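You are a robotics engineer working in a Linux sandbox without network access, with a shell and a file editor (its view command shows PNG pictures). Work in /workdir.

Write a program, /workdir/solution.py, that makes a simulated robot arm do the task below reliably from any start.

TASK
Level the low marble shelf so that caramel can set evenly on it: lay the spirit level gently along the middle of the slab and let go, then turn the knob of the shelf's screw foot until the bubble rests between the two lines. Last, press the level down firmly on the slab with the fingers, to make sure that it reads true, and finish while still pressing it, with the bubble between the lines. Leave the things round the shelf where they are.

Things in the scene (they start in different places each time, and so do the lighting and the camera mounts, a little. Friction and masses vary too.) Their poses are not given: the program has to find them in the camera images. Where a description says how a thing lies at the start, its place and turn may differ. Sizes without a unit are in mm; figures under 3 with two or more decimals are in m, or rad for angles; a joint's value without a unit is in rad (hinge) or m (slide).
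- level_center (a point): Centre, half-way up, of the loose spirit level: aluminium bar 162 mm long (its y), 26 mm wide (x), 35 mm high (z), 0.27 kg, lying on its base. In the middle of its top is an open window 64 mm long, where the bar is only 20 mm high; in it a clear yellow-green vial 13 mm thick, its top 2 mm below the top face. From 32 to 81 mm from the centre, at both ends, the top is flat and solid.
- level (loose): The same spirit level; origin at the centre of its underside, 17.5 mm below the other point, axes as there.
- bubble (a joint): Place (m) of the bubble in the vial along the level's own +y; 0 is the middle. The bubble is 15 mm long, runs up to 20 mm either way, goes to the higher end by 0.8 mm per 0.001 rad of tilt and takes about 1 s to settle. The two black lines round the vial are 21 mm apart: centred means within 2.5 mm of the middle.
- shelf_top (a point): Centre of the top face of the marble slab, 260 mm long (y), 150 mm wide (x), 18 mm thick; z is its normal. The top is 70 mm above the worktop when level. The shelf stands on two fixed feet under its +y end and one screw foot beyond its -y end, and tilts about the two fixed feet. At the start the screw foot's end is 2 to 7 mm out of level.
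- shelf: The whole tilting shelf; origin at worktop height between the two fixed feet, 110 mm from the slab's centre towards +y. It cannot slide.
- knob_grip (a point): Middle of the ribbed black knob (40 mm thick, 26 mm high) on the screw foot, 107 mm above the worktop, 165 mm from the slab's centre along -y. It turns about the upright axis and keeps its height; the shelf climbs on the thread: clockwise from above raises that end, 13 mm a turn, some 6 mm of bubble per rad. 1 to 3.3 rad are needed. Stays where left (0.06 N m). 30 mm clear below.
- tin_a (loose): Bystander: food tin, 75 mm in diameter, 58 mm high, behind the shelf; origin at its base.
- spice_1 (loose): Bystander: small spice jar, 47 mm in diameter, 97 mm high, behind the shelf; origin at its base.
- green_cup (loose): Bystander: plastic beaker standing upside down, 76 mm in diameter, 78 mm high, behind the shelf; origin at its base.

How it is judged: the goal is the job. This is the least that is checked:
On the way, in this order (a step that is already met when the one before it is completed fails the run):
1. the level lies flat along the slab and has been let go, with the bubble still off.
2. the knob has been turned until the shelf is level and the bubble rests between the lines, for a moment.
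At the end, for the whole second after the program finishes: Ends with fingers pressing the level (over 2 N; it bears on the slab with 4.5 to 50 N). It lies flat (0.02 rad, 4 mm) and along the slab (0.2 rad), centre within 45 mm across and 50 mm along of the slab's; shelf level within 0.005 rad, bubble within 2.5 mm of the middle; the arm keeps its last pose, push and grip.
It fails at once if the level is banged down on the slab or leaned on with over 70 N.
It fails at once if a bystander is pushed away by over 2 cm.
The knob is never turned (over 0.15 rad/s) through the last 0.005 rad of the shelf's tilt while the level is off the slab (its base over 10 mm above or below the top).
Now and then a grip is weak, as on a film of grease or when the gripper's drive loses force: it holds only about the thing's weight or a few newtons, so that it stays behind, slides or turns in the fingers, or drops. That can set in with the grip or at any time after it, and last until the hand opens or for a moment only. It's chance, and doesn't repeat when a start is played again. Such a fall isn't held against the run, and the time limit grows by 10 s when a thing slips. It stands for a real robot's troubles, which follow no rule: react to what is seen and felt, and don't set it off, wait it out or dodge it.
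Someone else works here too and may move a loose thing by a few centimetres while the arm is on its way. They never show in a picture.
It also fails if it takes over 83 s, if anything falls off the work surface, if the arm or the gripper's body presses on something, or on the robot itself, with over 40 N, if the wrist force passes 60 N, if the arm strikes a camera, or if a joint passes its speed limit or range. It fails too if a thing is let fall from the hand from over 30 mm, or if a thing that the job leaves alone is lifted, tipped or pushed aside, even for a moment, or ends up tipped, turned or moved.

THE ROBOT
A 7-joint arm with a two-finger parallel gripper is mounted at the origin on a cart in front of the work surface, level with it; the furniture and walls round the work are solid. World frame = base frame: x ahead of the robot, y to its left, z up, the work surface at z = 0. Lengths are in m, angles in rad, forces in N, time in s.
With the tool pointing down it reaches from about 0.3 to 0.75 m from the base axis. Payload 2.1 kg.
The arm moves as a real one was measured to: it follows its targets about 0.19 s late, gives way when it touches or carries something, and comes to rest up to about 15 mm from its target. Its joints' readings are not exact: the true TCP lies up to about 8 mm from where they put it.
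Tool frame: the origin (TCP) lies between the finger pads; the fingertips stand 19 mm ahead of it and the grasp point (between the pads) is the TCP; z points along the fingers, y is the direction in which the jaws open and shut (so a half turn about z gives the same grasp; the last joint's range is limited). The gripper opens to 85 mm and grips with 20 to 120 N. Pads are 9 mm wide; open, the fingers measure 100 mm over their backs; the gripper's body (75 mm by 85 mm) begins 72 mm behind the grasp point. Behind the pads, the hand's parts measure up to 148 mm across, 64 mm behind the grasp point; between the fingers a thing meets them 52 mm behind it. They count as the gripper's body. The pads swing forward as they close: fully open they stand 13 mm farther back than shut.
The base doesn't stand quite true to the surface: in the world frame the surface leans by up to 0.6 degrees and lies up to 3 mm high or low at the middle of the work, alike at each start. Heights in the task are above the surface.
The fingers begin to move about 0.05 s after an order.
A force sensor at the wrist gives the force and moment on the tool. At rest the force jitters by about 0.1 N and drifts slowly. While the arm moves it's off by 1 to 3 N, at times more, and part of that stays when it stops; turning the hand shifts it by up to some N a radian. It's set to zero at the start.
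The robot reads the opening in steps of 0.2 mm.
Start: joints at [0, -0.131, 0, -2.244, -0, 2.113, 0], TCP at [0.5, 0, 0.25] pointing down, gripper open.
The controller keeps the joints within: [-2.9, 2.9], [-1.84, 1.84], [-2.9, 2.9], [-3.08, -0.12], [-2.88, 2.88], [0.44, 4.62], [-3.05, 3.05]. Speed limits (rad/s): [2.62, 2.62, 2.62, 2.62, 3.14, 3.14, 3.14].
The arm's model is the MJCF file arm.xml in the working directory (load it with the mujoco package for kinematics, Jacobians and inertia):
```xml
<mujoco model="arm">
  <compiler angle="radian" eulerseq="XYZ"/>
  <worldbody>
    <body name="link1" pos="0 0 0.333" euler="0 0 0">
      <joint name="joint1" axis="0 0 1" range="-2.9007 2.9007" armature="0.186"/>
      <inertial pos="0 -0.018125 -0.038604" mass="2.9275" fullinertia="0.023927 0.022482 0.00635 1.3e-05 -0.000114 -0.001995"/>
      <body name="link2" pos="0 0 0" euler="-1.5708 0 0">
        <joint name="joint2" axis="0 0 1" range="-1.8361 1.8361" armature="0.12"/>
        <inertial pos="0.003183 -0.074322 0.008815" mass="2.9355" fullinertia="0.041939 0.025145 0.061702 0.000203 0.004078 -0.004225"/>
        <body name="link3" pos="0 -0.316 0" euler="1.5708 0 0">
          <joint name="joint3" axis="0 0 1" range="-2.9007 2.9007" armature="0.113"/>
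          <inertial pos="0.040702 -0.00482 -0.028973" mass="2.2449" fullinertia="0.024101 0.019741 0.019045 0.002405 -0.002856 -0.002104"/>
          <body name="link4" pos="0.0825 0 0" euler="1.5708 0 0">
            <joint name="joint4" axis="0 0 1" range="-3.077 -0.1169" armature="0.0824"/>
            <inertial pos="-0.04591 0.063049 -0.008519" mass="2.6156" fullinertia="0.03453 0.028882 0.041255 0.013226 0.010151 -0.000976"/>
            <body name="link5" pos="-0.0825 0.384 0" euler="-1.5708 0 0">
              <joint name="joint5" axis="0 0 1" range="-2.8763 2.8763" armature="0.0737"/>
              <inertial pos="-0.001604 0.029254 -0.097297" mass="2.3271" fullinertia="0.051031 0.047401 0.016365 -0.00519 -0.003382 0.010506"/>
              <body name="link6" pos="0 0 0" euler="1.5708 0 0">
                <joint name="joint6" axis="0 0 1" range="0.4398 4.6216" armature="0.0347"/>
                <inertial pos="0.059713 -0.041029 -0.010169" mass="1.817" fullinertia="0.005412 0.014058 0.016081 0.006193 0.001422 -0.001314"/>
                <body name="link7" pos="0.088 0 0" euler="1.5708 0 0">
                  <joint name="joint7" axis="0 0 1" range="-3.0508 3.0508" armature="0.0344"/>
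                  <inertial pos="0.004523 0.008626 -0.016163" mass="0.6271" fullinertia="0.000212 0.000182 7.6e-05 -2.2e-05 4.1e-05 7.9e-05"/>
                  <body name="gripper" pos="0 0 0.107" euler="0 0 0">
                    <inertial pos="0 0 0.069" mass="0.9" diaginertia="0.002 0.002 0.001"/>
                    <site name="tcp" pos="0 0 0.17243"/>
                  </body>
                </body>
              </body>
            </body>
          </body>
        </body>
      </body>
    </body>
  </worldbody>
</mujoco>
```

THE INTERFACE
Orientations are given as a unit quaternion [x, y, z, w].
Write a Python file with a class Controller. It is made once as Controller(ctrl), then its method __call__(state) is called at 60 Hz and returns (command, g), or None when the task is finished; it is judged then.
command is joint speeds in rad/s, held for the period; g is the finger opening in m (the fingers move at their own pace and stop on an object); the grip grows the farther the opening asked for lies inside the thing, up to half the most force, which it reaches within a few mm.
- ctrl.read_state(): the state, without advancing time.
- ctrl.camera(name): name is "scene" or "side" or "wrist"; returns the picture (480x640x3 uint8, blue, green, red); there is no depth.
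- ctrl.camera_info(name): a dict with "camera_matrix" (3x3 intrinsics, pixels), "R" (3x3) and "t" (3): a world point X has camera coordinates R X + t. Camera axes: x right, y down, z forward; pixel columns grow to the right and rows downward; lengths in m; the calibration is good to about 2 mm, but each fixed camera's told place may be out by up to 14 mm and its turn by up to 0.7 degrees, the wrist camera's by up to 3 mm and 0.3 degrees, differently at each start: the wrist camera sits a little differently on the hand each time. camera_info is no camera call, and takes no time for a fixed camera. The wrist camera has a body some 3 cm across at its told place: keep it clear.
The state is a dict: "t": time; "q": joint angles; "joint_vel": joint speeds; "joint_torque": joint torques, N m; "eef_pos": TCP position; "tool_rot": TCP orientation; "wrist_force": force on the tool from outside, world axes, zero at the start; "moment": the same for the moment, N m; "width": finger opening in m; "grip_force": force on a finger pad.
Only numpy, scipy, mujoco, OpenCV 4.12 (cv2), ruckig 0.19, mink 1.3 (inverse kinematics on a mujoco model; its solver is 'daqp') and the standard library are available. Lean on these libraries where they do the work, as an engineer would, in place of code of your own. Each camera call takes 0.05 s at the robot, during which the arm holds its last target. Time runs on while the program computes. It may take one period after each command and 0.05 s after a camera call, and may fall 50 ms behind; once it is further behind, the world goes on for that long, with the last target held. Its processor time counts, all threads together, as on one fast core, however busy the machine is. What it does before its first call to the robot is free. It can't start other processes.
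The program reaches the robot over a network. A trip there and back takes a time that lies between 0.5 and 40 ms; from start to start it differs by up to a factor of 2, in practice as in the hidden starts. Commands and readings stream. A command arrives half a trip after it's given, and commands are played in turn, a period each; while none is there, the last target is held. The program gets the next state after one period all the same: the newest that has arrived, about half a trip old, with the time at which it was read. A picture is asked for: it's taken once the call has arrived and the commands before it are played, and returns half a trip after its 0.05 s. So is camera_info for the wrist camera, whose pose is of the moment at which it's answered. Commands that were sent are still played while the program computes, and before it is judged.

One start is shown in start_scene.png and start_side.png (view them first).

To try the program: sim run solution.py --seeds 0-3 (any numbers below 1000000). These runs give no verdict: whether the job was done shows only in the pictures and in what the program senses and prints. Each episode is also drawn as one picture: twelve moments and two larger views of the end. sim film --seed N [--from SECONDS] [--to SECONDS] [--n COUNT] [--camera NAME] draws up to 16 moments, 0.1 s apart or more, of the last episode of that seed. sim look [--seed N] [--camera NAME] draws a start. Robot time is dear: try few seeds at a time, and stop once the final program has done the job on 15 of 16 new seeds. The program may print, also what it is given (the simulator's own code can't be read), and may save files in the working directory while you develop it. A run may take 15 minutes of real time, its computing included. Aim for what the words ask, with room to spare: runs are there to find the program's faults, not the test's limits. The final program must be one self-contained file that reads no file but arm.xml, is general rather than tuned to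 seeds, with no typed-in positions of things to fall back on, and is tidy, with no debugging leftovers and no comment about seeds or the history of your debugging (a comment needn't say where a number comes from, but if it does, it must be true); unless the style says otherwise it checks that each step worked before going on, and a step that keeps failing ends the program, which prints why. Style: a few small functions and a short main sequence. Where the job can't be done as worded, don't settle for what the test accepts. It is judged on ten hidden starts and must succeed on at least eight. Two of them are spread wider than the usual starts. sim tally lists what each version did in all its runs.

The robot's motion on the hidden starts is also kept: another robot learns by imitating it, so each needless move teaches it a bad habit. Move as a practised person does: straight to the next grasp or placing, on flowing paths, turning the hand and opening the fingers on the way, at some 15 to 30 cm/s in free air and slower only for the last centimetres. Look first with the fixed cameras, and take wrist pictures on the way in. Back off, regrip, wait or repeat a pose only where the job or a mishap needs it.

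```bash
cd /workdir; ls -la; sim --help; nproc; python -V
```

View /workdir/start_scene.png

View /workdir/start_side.png

```text
total 1056
drwxr-xr-x  3 agent agent   4096 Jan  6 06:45 .
drwxr-xr-x 23 root  root    4096 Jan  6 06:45 ..
-rw-r--r--  1 agent agent   2520 Jan  1  1970 arm.xml
drwxr-xr-x  2 agent agent   4096 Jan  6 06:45 pics
-rw-r--r--  1 agent agent 526698 Jan  1  1970 start_scene.png
-rw-r--r--  1 agent agent 534202 Jan  1  1970 start_side.png
usage: sim [-h] {run,look,film,tally} ...

positional arguments:
  {run,look,film,tally}

options:
  -h, --help            show this help message and exit
4
Python 3.13.15
```

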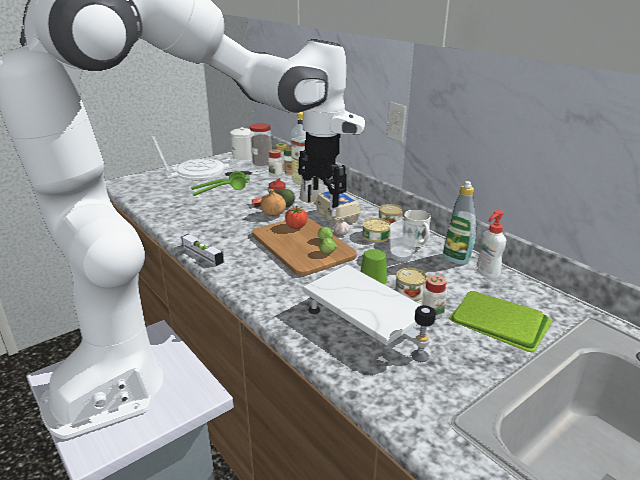

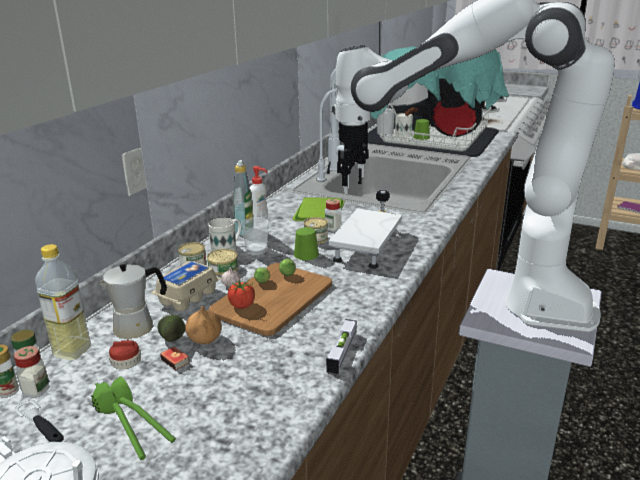

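```bash
cd /workdir; sim run --help; sim look --help; sim film --help; sim tally; ls pics; for s in 0 1; do for c in scene side wrist; do sim look --seed $s --camera $c; done; done
```

```text
usage: sim run [-h] [--seeds SEEDS] [--film] program

positional arguments:
  program

options:
  -h, --help     show this help message and exit
  --seeds SEEDS
  --film
usage: sim look [-h] [--seed SEED] [--camera CAMERA]

options:
  -h, --help       show this help message and exit
  --seed SEED
  --camera CAMERA
usage: sim film [-h] [--seed SEED] [--from START] [--to STOP] [--n N]
                [--camera CAMERA]

options:
  -h, --help       show this help message and exit
  --seed SEED
  --from START
  --to STOP
  --n N
  --camera CAMERA
no runs yet
picture: /workdir/pics/look_1.png
picture: /workdir/pics/look_2.png
picture: /workdir/pics/look_3.png
picture: /workdir/pics/look_4.png
picture: /workdir/pics/look_5.png
picture: /workdir/pics/look_6.png
```

View /workdir/pics/look_1.png

View /workdir/pics/look_3.png

View /workdir/pics/look_5.png

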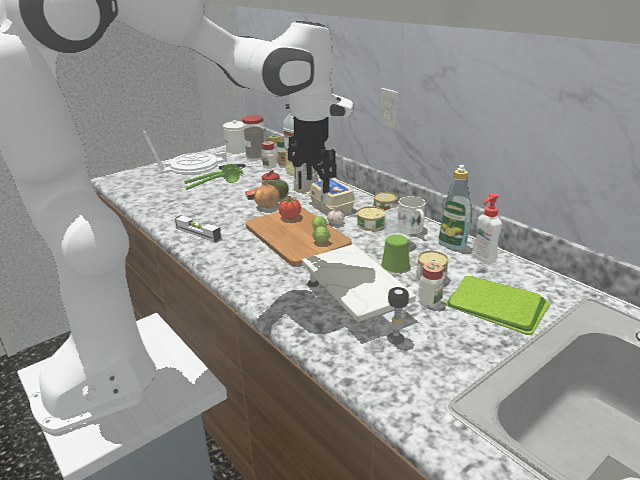

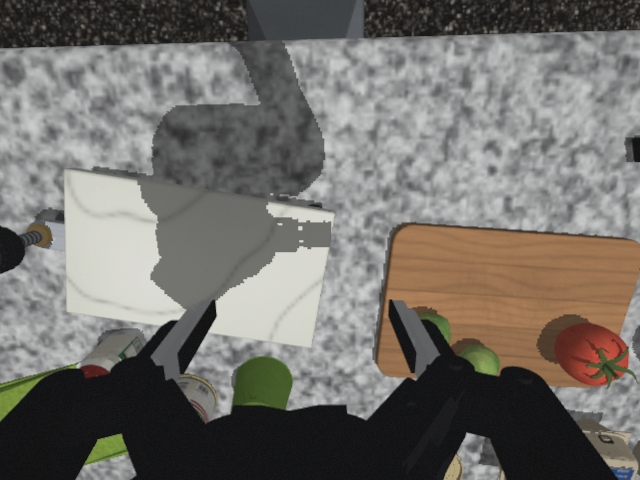

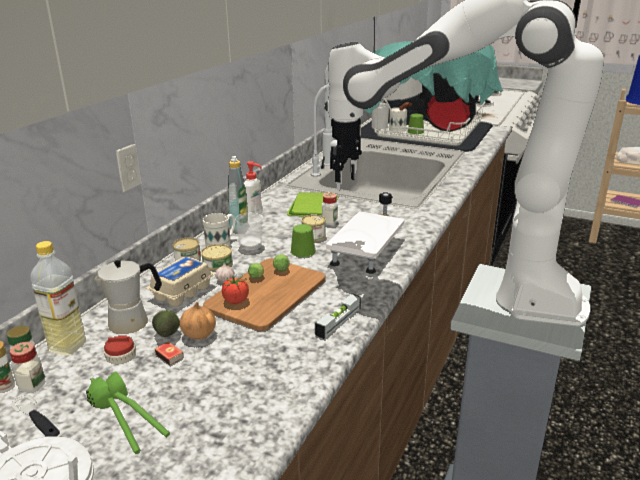

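```bash
cd /workdir; mkdir -p data dev; cat > dev/grab.py <<'E'
import numpy as np, pickle, time, os
class Controller:
    def __init__(s, ctrl):
        s.c=ctrl
    def __call__(s, st):
        d={'st':st}
        for n in ('scene','side','wrist'):
            d[n]=(s.c.camera(n), s.c.camera_info(n))
        k=len([f for f in os.listdir('/workdir/data') if f.startswith('start')])
        pickle.dump(d,open('/workdir/data/start_%d.pkl'%time.time_ns(),'wb'))
        np.set_printoptions(precision=4,suppress=True)
        print(st, s.c.read_state()['t'])
        for n in ('scene','side','wrist'):
            i=d[n][1]; R=np.array(i['R']); print(n, np.array(i['camera_matrix']).ravel(), -R.T@np.array(i['t']), R.ravel())
        return None
E
time sim run dev/grab.py --seeds 0-11; ls data pics
```

```text
seed 0: ran (1.45 s)
  peaks (forces smoothed over 0.04 s; joint_speed as a share of its limit): {'wrist_N': 0.03, 'joint_speed': 0.0}
  printed:
    {'t': 0.0, 'q': array([-0.    , -0.1297,  0.    , -2.2438, -0.    ,  2.1127,  0.    ]), 'joint_vel': array([-0.0039, -0.0015, -0.0025, -0.0001,  0.0018,  0.0059,  0.0006]), 'joint_torque': array([ -0.1138, -26.6908,  -0.1677,  23.1982,   0.6769,   2.3912,
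             0.0566]), 'eef_pos': array([0.4999, 0.    , 0.2496]), 'tool_rot': array([ 1.    , -0.    , -0.0007,  0.    ]), 'wrist_force': array([0., 0., 0.]), 'moment': array([-0.0035, -0.0023, -0.0053]), 'grip_force': 0.0, 'width': 0.085337} 0.15
    scene [518.0734   0.     319.13     0.     518.0734 240.4532   0.       0.
       1.    ] [-0.171  -0.8598  0.716 ] [ 0.7695 -0.6378 -0.0312 -0.3233 -0.347  -0.8804  0.5507  0.6876 -0.4733]
    side [612.9488   0.     319.3912   0.     612.9488 240.7836   0.       0.
       1.    ] [-0.1234  1.4183  0.8099] [-0.8985 -0.4386 -0.0172 -0.177   0.3979 -0.9002  0.4017 -0.8058 -0.4351]
    wrist [349.7909   0.     318.8079   0.     349.7909 239.8069   0.       0.
       1.    ] [0.4209 0.0098 0.4018] [ 0.0004  1.     -0.      0.9614 -0.0004  0.2752  0.2752 -0.0001 -0.9614]
seed 1: ran (1.46 s)
  peaks (forces smoothed over 0.04 s; joint_speed as a share of its limit): {'wrist_N': 0.03, 'joint_speed': 0.0}
  printed:
    {'t': 0.0, 'q': array([ 0.    , -0.1297,  0.    , -2.2438,  0.    ,  2.1127, -0.    ]), 'joint_vel': array([-0.0034, -0.0001,  0.0047,  0.0031,  0.0023,  0.003 ,  0.0017]), 'joint_torque': array([ -0.1069, -26.6391,  -0.1429,  23.2597,   0.723 ,   2.411 ,
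             0.0558]), 'eef_pos': array([0.4999, 0.    , 0.2496]), 'tool_rot': array([ 1.    ,  0.    , -0.0007, -0.    ]), 'wrist_force': array([0., 0., 0.]), 'moment': array([ 0.0052, -0.012 ,  0.0035]), 'grip_force': 0.0, 'width': 0.085337} 0.1583
    scene [518.0734   0.     319.13     0.     518.0734 240.4532   0.       0.
       1.    ] [-0.1513 -0.8391  0.7112] [ 0.7758 -0.631  -0.0006 -0.2973 -0.3647 -0.8824  0.5565  0.6848 -0.4705]
    side [612.9488   0.     319.3912   0.     612.9488 240.7836   0.       0.
       1.    ] [-0.1057  1.4224  0.8342] [-0.9057 -0.4238 -0.011  -0.1794  0.4068 -0.8957  0.3841 -0.8093 -0.4445]
    wrist [349.7909   0.     318.8079   0.     349.7909 239.8069   0.       0.
       1.    ] [0.4209 0.0098 0.4018] [ 0.0004  1.     -0.      0.9614 -0.0004  0.2752  0.2752 -0.0001 -0.9614]
seed 2: ran (1.46 s)
  peaks (forces smoothed over 0.04 s; joint_speed as a share of its limit): {'wrist_N': 0.03, 'joint_speed': 0.0}
  printed:
    {'t': 0.0, 'q': array([ 0.    , -0.1297,  0.    , -2.2438, -0.    ,  2.1127,  0.    ]), 'joint_vel': array([ 0.0022,  0.0014,  0.0029, -0.0029,  0.0018,  0.0011,  0.0005]), 'joint_torque': array([ -0.1148, -26.6865,  -0.2201,  23.1977,   0.6911,   2.3947,
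             0.0007]), 'eef_pos': array([0.4999, 0.    , 0.2496]), 'tool_rot': array([ 1.    ,  0.    , -0.0007,  0.    ]), 'wrist_force': array([0., 0., 0.]), 'moment': array([ 0.0013,  0.0069, -0.0037]), 'grip_force': 0.0, 'width': 0.085337} 0.1583
    scene [518.0734   0.     319.13     0.     518.0734 240.4532   0.       0.
       1.    ] [-0.1782 -0.8537  0.7166] [ 0.7786 -0.6275  0.0033 -0.296  -0.372  -0.8798  0.5533  0.684  -0.4754]
    side [612.9488   0.     319.3912   0.     612.9488 240.7836   0.       0.
       1.    ] [-0.0984  1.4223  0.8307] [-0.896  -0.4426 -0.0362 -0.1659  0.4091 -0.8973  0.4119 -0.798  -0.44  ]
    wrist [349.7909   0.     318.8079   0.     349.7909 239.8069   0.       0.
       1.    ] [0.4209 0.0098 0.4018] [ 0.0004  1.     -0.      0.9614 -0.0004  0.2752  0.2752 -0.0001 -0.9614]
seed 3: ran (1.46 s)
  peaks (forces smoothed over 0.04 s; joint_speed as a share of its limit): {'wrist_N': 0.03, 'joint_speed': 0.0}
  printed:
    {'t': 0.0, 'q': array([ 0.    , -0.1297, -0.    , -2.2438,  0.    ,  2.1127,  0.    ]), 'joint_vel': array([ 0.0002,  0.0022, -0.0001, -0.002 , -0.    , -0.0021,  0.    ]), 'joint_torque': array([ -0.0623, -26.6645,  -0.1931,  23.1505,   0.6898,   2.4247,
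             0.0666]), 'eef_pos': array([0.4999, 0.    , 0.2496]), 'tool_rot': array([ 1.    , -0.    , -0.0007, -0.    ]), 'wrist_force': array([0., 0., 0.]), 'moment': array([-0.0035, -0.0048, -0.0074]), 'grip_force': 0.0, 'width': 0.085337} 0.1583
    scene [518.0734   0.     319.13     0.     518.0734 240.4532   0.       0.
       1.    ] [-0.1661 -0.8402  0.7216] [ 0.7949 -0.606   0.0301 -0.2671 -0.394  -0.8794  0.5448  0.691  -0.4751]
    side [612.9488   0.     319.3912   0.     612.9488 240.7836   0.       0.
       1.    ] [-0.124   1.4234  0.8286] [-0.8849 -0.4654  0.0203 -0.2189  0.377  -0.9     0.4112 -0.8008 -0.4354]
    wrist [349.7909   0.     318.8079   0.     349.7909 239.8069   0.       0.
       1.    ] [0.4209 0.0098 0.4018] [ 0.0004  1.     -0.      0.9614 -0.0004  0.2752  0.2752 -0.0001 -0.9614]
seed 4: ran (1.46 s)
  peaks (forces smoothed over 0.04 s; joint_speed as a share of its limit): {'wrist_N': 0.03, 'joint_speed': 0.0}
  printed:
    {'t': 0.0, 'q': array([ 0.    , -0.1297,  0.    , -2.2438,  0.    ,  2.1127, -0.    ]), 'joint_vel': array([-0.0013, -0.0016, -0.0011,  0.0008,  0.0014, -0.0006,  0.    ]), 'joint_torque': array([ -0.0962, -26.7284,  -0.212 ,  23.2071,   0.6663,   2.4627,
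            -0.0118]), 'eef_pos': array([0.4999, 0.    , 0.2496]), 'tool_rot': array([ 1.    ,  0.    , -0.0007, -0.    ]), 'wrist_force': array([0., 0., 0.]), 'moment': array([ 0.0137, -0.0099,  0.0148]), 'grip_force': 0.0, 'width': 0.085337} 0.1583
    scene [518.0734   0.     319.13     0.     518.0734 240.4532   0.       0.
       1.    ] [-0.1606 -0.8318  0.74  ] [ 0.7771 -0.6293  0.0046 -0.3108 -0.3901 -0.8667  0.5473  0.6721 -0.4987]
    side [612.9488   0.     319.3912   0.     612.9488 240.7836   0.       0.
       1.    ] [-0.1171  1.4209  0.8349] [-0.8875 -0.4605  0.0185 -0.2162  0.3804 -0.8992  0.407  -0.802  -0.4372]
    wrist [349.7909   0.     318.8079   0.     349.7909 239.8069   0.       0.
       1.    ] [0.4209 0.0098 0.4018] [ 0.0004  1.     -0.      0.9614 -0.0004  0.2752  0.2752 -0.0001 -0.9614]
seed 5: ran (1.46 s)
  peaks (forces smoothed over 0.04 s; joint_speed as a share of its limit): {'wrist_N': 0.03, 'joint_speed': 0.0}
  printed:
    {'t': 0.0, 'q': array([ 0.    , -0.1297,  0.    , -2.2438,  0.    ,  2.1127, -0.    ]), 'joint_vel': array([-0.002 , -0.0033,  0.0018, -0.0002,  0.0016, -0.0046, -0.0022]), 'joint_torque': array([ -0.0747, -26.7409,  -0.1646,  23.1267,   0.6569,   2.3818,
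             0.0777]), 'eef_pos': array([0.4999, 0.    , 0.2496]), 'tool_rot': array([ 1.    ,  0.    , -0.0007, -0.    ]), 'wrist_force': array([0., 0., 0.]), 'moment': array([-0.0012,  0.0031,  0.005 ]), 'grip_force': 0.0, 'width': 0.085337} 0.1583
    scene [518.0734   0.     319.13     0.     518.0734 240.4532   0.       0.
       1.    ] [-0.1602 -0.8271  0.7141] [ 0.7683 -0.64   -0.0089 -0.3031 -0.3516 -0.8857  0.5637  0.6832 -0.4641]
    side [612.9488   0.     319.3912   0.     612.9488 240.7836   0.       0.
       1.    ] [-0.0991  1.4114  0.8245] [-0.9013 -0.4321 -0.0304 -0.1692  0.4159 -0.8935  0.3987 -0.8002 -0.448 ]
    wrist [349.7909   0.     318.8079   0.     349.7909 239.8069   0.       0.
       1.    ] [0.4209 0.0098 0.4018] [ 0.0004  1.     -0.      0.9614 -0.0004  0.2752  0.2752 -0.0001 -0.9614]
seed 6: ran (1.45 s)
  peaks (forces smoothed over 0.04 s; joint_speed as a share of its limit): {'wrist_N': 0.03, 'joint_speed': 0.0}
  printed:
    {'t': 0.0, 'q': array([-0.    , -0.1297,  0.    , -2.2438, -0.    ,  2.1127, -0.    ]), 'joint_vel': array([ 0.0001, -0.0019, -0.0006,  0.001 ,  0.0007, -0.0008,  0.0004]), 'joint_torque': array([ -0.0524, -26.6418,  -0.1655,  23.2075,   0.6341,   2.4212,
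             0.0197]), 'eef_pos': array([ 0.4999, -0.    ,  0.2496]), 'tool_rot': array([ 1.    ,  0.    , -0.0007,  0.    ]), 'wrist_force': array([0., 0., 0.]), 'moment': array([0.006 , 0.0022, 0.0028]), 'grip_force': 0.0, 'width': 0.085337} 0.15
    scene [518.0734   0.     319.13     0.     518.0734 240.4532   0.       0.
       1.    ] [-0.1515 -0.8253  0.7404] [ 0.7743 -0.6327 -0.0124 -0.3109 -0.3633 -0.8782  0.5512  0.6839 -0.4781]
    side [612.9488   0.     319.3912   0.     612.9488 240.7836   0.       0.
       1.    ] [-0.124   1.4207  0.8404] [-0.893  -0.4499 -0.0123 -0.1911  0.4037 -0.8947  0.4075 -0.7966 -0.4465]
    wrist [349.7909   0.     318.8079   0.     349.7909 239.8069   0.       0.
       1.    ] [0.4209 0.0098 0.4018] [ 0.0004  1.     -0.      0.9614 -0.0004  0.2752  0.2752 -0.0001 -0.9614]
seed 7: ran (1.46 s)
  peaks (forces smoothed over 0.04 s; joint_speed as a share of its limit): {'wrist_N': 0.03, 'joint_speed': 0.0}
  printed:
    {'t': 0.0, 'q': array([-0.    , -0.1297,  0.    , -2.2438,  0.    ,  2.1127, -0.    ]), 'joint_vel': array([ 0.    ,  0.0004,  0.0037, -0.0023,  0.0014,  0.0017, -0.0014]), 'joint_torque': array([ -0.0078, -26.7224,  -0.2514,  23.2553,   0.6625,   2.3356,
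             0.0604]), 'eef_pos': array([ 0.4999, -0.    ,  0.2496]), 'tool_rot': array([ 1.    , -0.    , -0.0007, -0.    ]), 'wrist_force': array([0., 0., 0.]), 'moment': array([-0.0074,  0.0049,  0.0134]), 'grip_force': 0.0, 'width': 0.085337} 0.1583
    scene [518.0734   0.     319.13     0.     518.0734 240.4532   0.       0.
       1.    ] [-0.187  -0.8465  0.7079] [ 0.7566 -0.6537 -0.0148 -0.3084 -0.3367 -0.8897  0.5766  0.6777 -0.4564]
    side [612.9488   0.     319.3912   0.     612.9488 240.7836   0.       0.
       1.    ] [-0.1235  1.4037  0.809 ] [-0.8851 -0.4652  0.0127 -0.2097  0.3744 -0.9033  0.4154 -0.8022 -0.4289]
    wrist [349.7909   0.     318.8079   0.     349.7909 239.8069   0.       0.
       1.    ] [0.4209 0.0098 0.4018] [ 0.0004  1.     -0.      0.9614 -0.0004  0.2752  0.2752 -0.0001 -0.9614]
seed 8: ran (1.45 s)
  peaks (forces smoothed over 0.04 s; joint_speed as a share of its limit): {'wrist_N': 0.03, 'joint_speed': 0.0}
  printed:
    {'t': 0.0, 'q': array([ 0.    , -0.1297, -0.    , -2.2438,  0.    ,  2.1127,  0.    ]), 'joint_vel': array([-0.    ,  0.0001,  0.0007,  0.0008,  0.001 , -0.0025, -0.0032]), 'joint_torque': array([ -0.0092, -26.7341,  -0.2028,  23.1447,   0.7011,   2.3994,
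             0.0118]), 'eef_pos': array([ 0.4999, -0.    ,  0.2496]), 'tool_rot': array([ 1.    , -0.    , -0.0007, -0.    ]), 'wrist_force': array([0., 0., 0.]), 'moment': array([-0.0015,  0.0081, -0.0086]), 'grip_force': 0.0, 'width': 0.085337} 0.15
    scene [518.0734   0.     319.13     0.     518.0734 240.4532   0.       0.
       1.    ] [-0.1813 -0.8356  0.7308] [ 0.7632 -0.6455  0.029  -0.2849 -0.3764 -0.8816  0.5799  0.6646 -0.4712]
    side [612.9488   0.     319.3912   0.     612.9488 240.7836   0.       0.
       1.    ] [-0.0972  1.4219  0.8327] [-0.9016 -0.4321 -0.0177 -0.1755  0.403  -0.8982  0.3953 -0.8068 -0.4392]
    wrist [349.7909   0.     318.8079   0.     349.7909 239.8069   0.       0.
       1.    ] [0.4209 0.0098 0.4018] [ 0.0004  1.     -0.      0.9614 -0.0004  0.2752  0.2752 -0.0001 -0.9614]
seed 9: ran (1.46 s)
  peaks (forces smoothed over 0.04 s; joint_speed as a share of its limit): {'wrist_N': 0.03, 'joint_speed': 0.0}
  printed:
    {'t': 0.0, 'q': array([ 0.    , -0.1297,  0.    , -2.2437, -0.    ,  2.1127,  0.    ]), 'joint_vel': array([-0.0013, -0.0002,  0.0013, -0.0019, -0.    ,  0.0006,  0.0006]), 'joint_torque': array([ -0.1382, -26.7325,  -0.1251,  23.2103,   0.6533,   2.3606,
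            -0.0173]), 'eef_pos': array([0.4999, 0.    , 0.2496]), 'tool_rot': array([ 1.    ,  0.    , -0.0007,  0.    ]), 'wrist_force': array([0., 0., 0.]), 'moment': array([ 0.0029,  0.0085, -0.0005]), 'grip_force': 0.0, 'width': 0.085337} 0.1583
    scene [518.0734   0.     319.13     0.     518.0734 240.4532   0.       0.
       1.    ] [-0.1793 -0.8233  0.7128] [ 0.7684 -0.64   -0.0021 -0.2992 -0.3564 -0.8852  0.5658  0.6808 -0.4653]
    side [612.9488   0.     319.3912   0.     612.9488 240.7836   0.       0.
       1.    ] [-0.1061  1.4011  0.8142] [-0.8823 -0.4706  0.0106 -0.2212  0.3947 -0.8918  0.4154 -0.7892 -0.4523]
    wrist [349.7909   0.     318.8079   0.     349.7909 239.8069   0.       0.
       1.    ] [0.4209 0.0098 0.4018] [ 0.0004  1.     -0.      0.9614 -0.0004  0.2752  0.2752 -0.0001 -0.9614]
seed 10: ran (1.46 s)
  peaks (forces smoothed over 0.04 s; joint_speed as a share of its limit): {'wrist_N': 0.03, 'joint_speed': 0.0}
  printed:
    {'t': 0.0, 'q': array([ 0.    , -0.1297,  0.    , -2.2438,  0.    ,  2.1127, -0.    ]), 'joint_vel': array([ 0.0021, -0.0012,  0.0016,  0.    ,  0.0001, -0.0015, -0.0016]), 'joint_torque': array([ -0.0543, -26.6264,  -0.1845,  23.148 ,   0.7148,   2.4158,
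            -0.0174]), 'eef_pos': array([0.4999, 0.    , 0.2496]), 'tool_rot': array([ 1.    ,  0.    , -0.0007, -0.    ]), 'wrist_force': array([0., 0., 0.]), 'moment': array([ 0.0084, -0.0086,  0.0069]), 'grip_force': 0.0, 'width': 0.085337} 0.1583
    scene [518.0734   0.     319.13     0.     518.0734 240.4532   0.       0.
       1.    ] [-0.1842 -0.8314  0.7127] [ 0.7681 -0.6396  0.0286 -0.2784 -0.374  -0.8847  0.5766  0.6716 -0.4654]
    side [612.9488   0.     319.3912   0.     612.9488 240.7836   0.       0.
       1.    ] [-0.1094  1.4454  0.8152] [-0.8928 -0.45    0.02   -0.2118  0.3803 -0.9003  0.3975 -0.808  -0.4348]
    wrist [349.7909   0.     318.8079   0.     349.7909 239.8069   0.       0.
       1.    ] [0.4209 0.0098 0.4018] [ 0.0004  1.     -0.      0.9614 -0.0004  0.2752  0.2752 -0.0001 -0.9614]
seed 11: ran (1.46 s)
  peaks (forces smoothed over 0.04 s; joint_speed as a share of its limit): {'wrist_N': 0.03, 'joint_speed': 0.0}
  printed:
    {'t': 0.0, 'q': array([ 0.    , -0.1297, -0.    , -2.2438,  0.    ,  2.1127, -0.    ]), 'joint_vel': array([-0.0035, -0.0031,  0.0001, -0.001 , -0.0002, -0.0016, -0.0029]), 'joint_torque': array([ -0.014 , -26.6679,  -0.2853,  23.2317,   0.621 ,   2.3333,
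             0.0338]), 'eef_pos': array([0.4999, 0.    , 0.2496]), 'tool_rot': array([ 1.    , -0.    , -0.0007, -0.    ]), 'wrist_force': array([0., 0., 0.]), 'moment': array([ 0.0017, -0.0125, -0.0085]), 'grip_force': 0.0, 'width': 0.085337} 0.1583
    scene [518.0734   0.     319.13     0.     518.0734 240.4532   0.       0.
       1.    ] [-0.1852 -0.834   0.7308] [ 0.7852 -0.619   0.0201 -0.287  -0.3924 -0.8739  0.5488  0.6804 -0.4857]
    side [612.9488   0.     319.3912   0.     612.9488 240.7836   0.       0.
       1.    ] [-0.1153  1.4148  0.8237] [-0.8837 -0.4681  0.0052 -0.2053  0.3776 -0.9029  0.4207 -0.7989 -0.4298]
    wrist [349.7909   0.     318.8079   0.     349.7909 239.8069   0.       0.
       1.    ] [0.4209 0.0098 0.4018] [ 0.0004  1.     -0.      0.9614 -0.0004  0.2752  0.2752 -0.0001 -0.9614]
12 run
data:
start_1799218060755494470.pkl
start_1799218061442587951.pkl
start_1799218065993206011.pkl
start_1799218066115652021.pkl
start_1799218076832009488.pkl
start_1799218077390803108.pkl
start_1799218083235709151.pkl
start_1799218086957385723.pkl
start_1799218092258218931.pkl
start_1799218092904008050.pkl
start_1799218096158001136.pkl
start_1799218097991901736.pkl

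pics:
look_1.png
look_2.png
look_3.png
look_4.png
look_5.png
look_6.png

real	1m4.744s
user	0m0.050s
sys	0m0.033s
```

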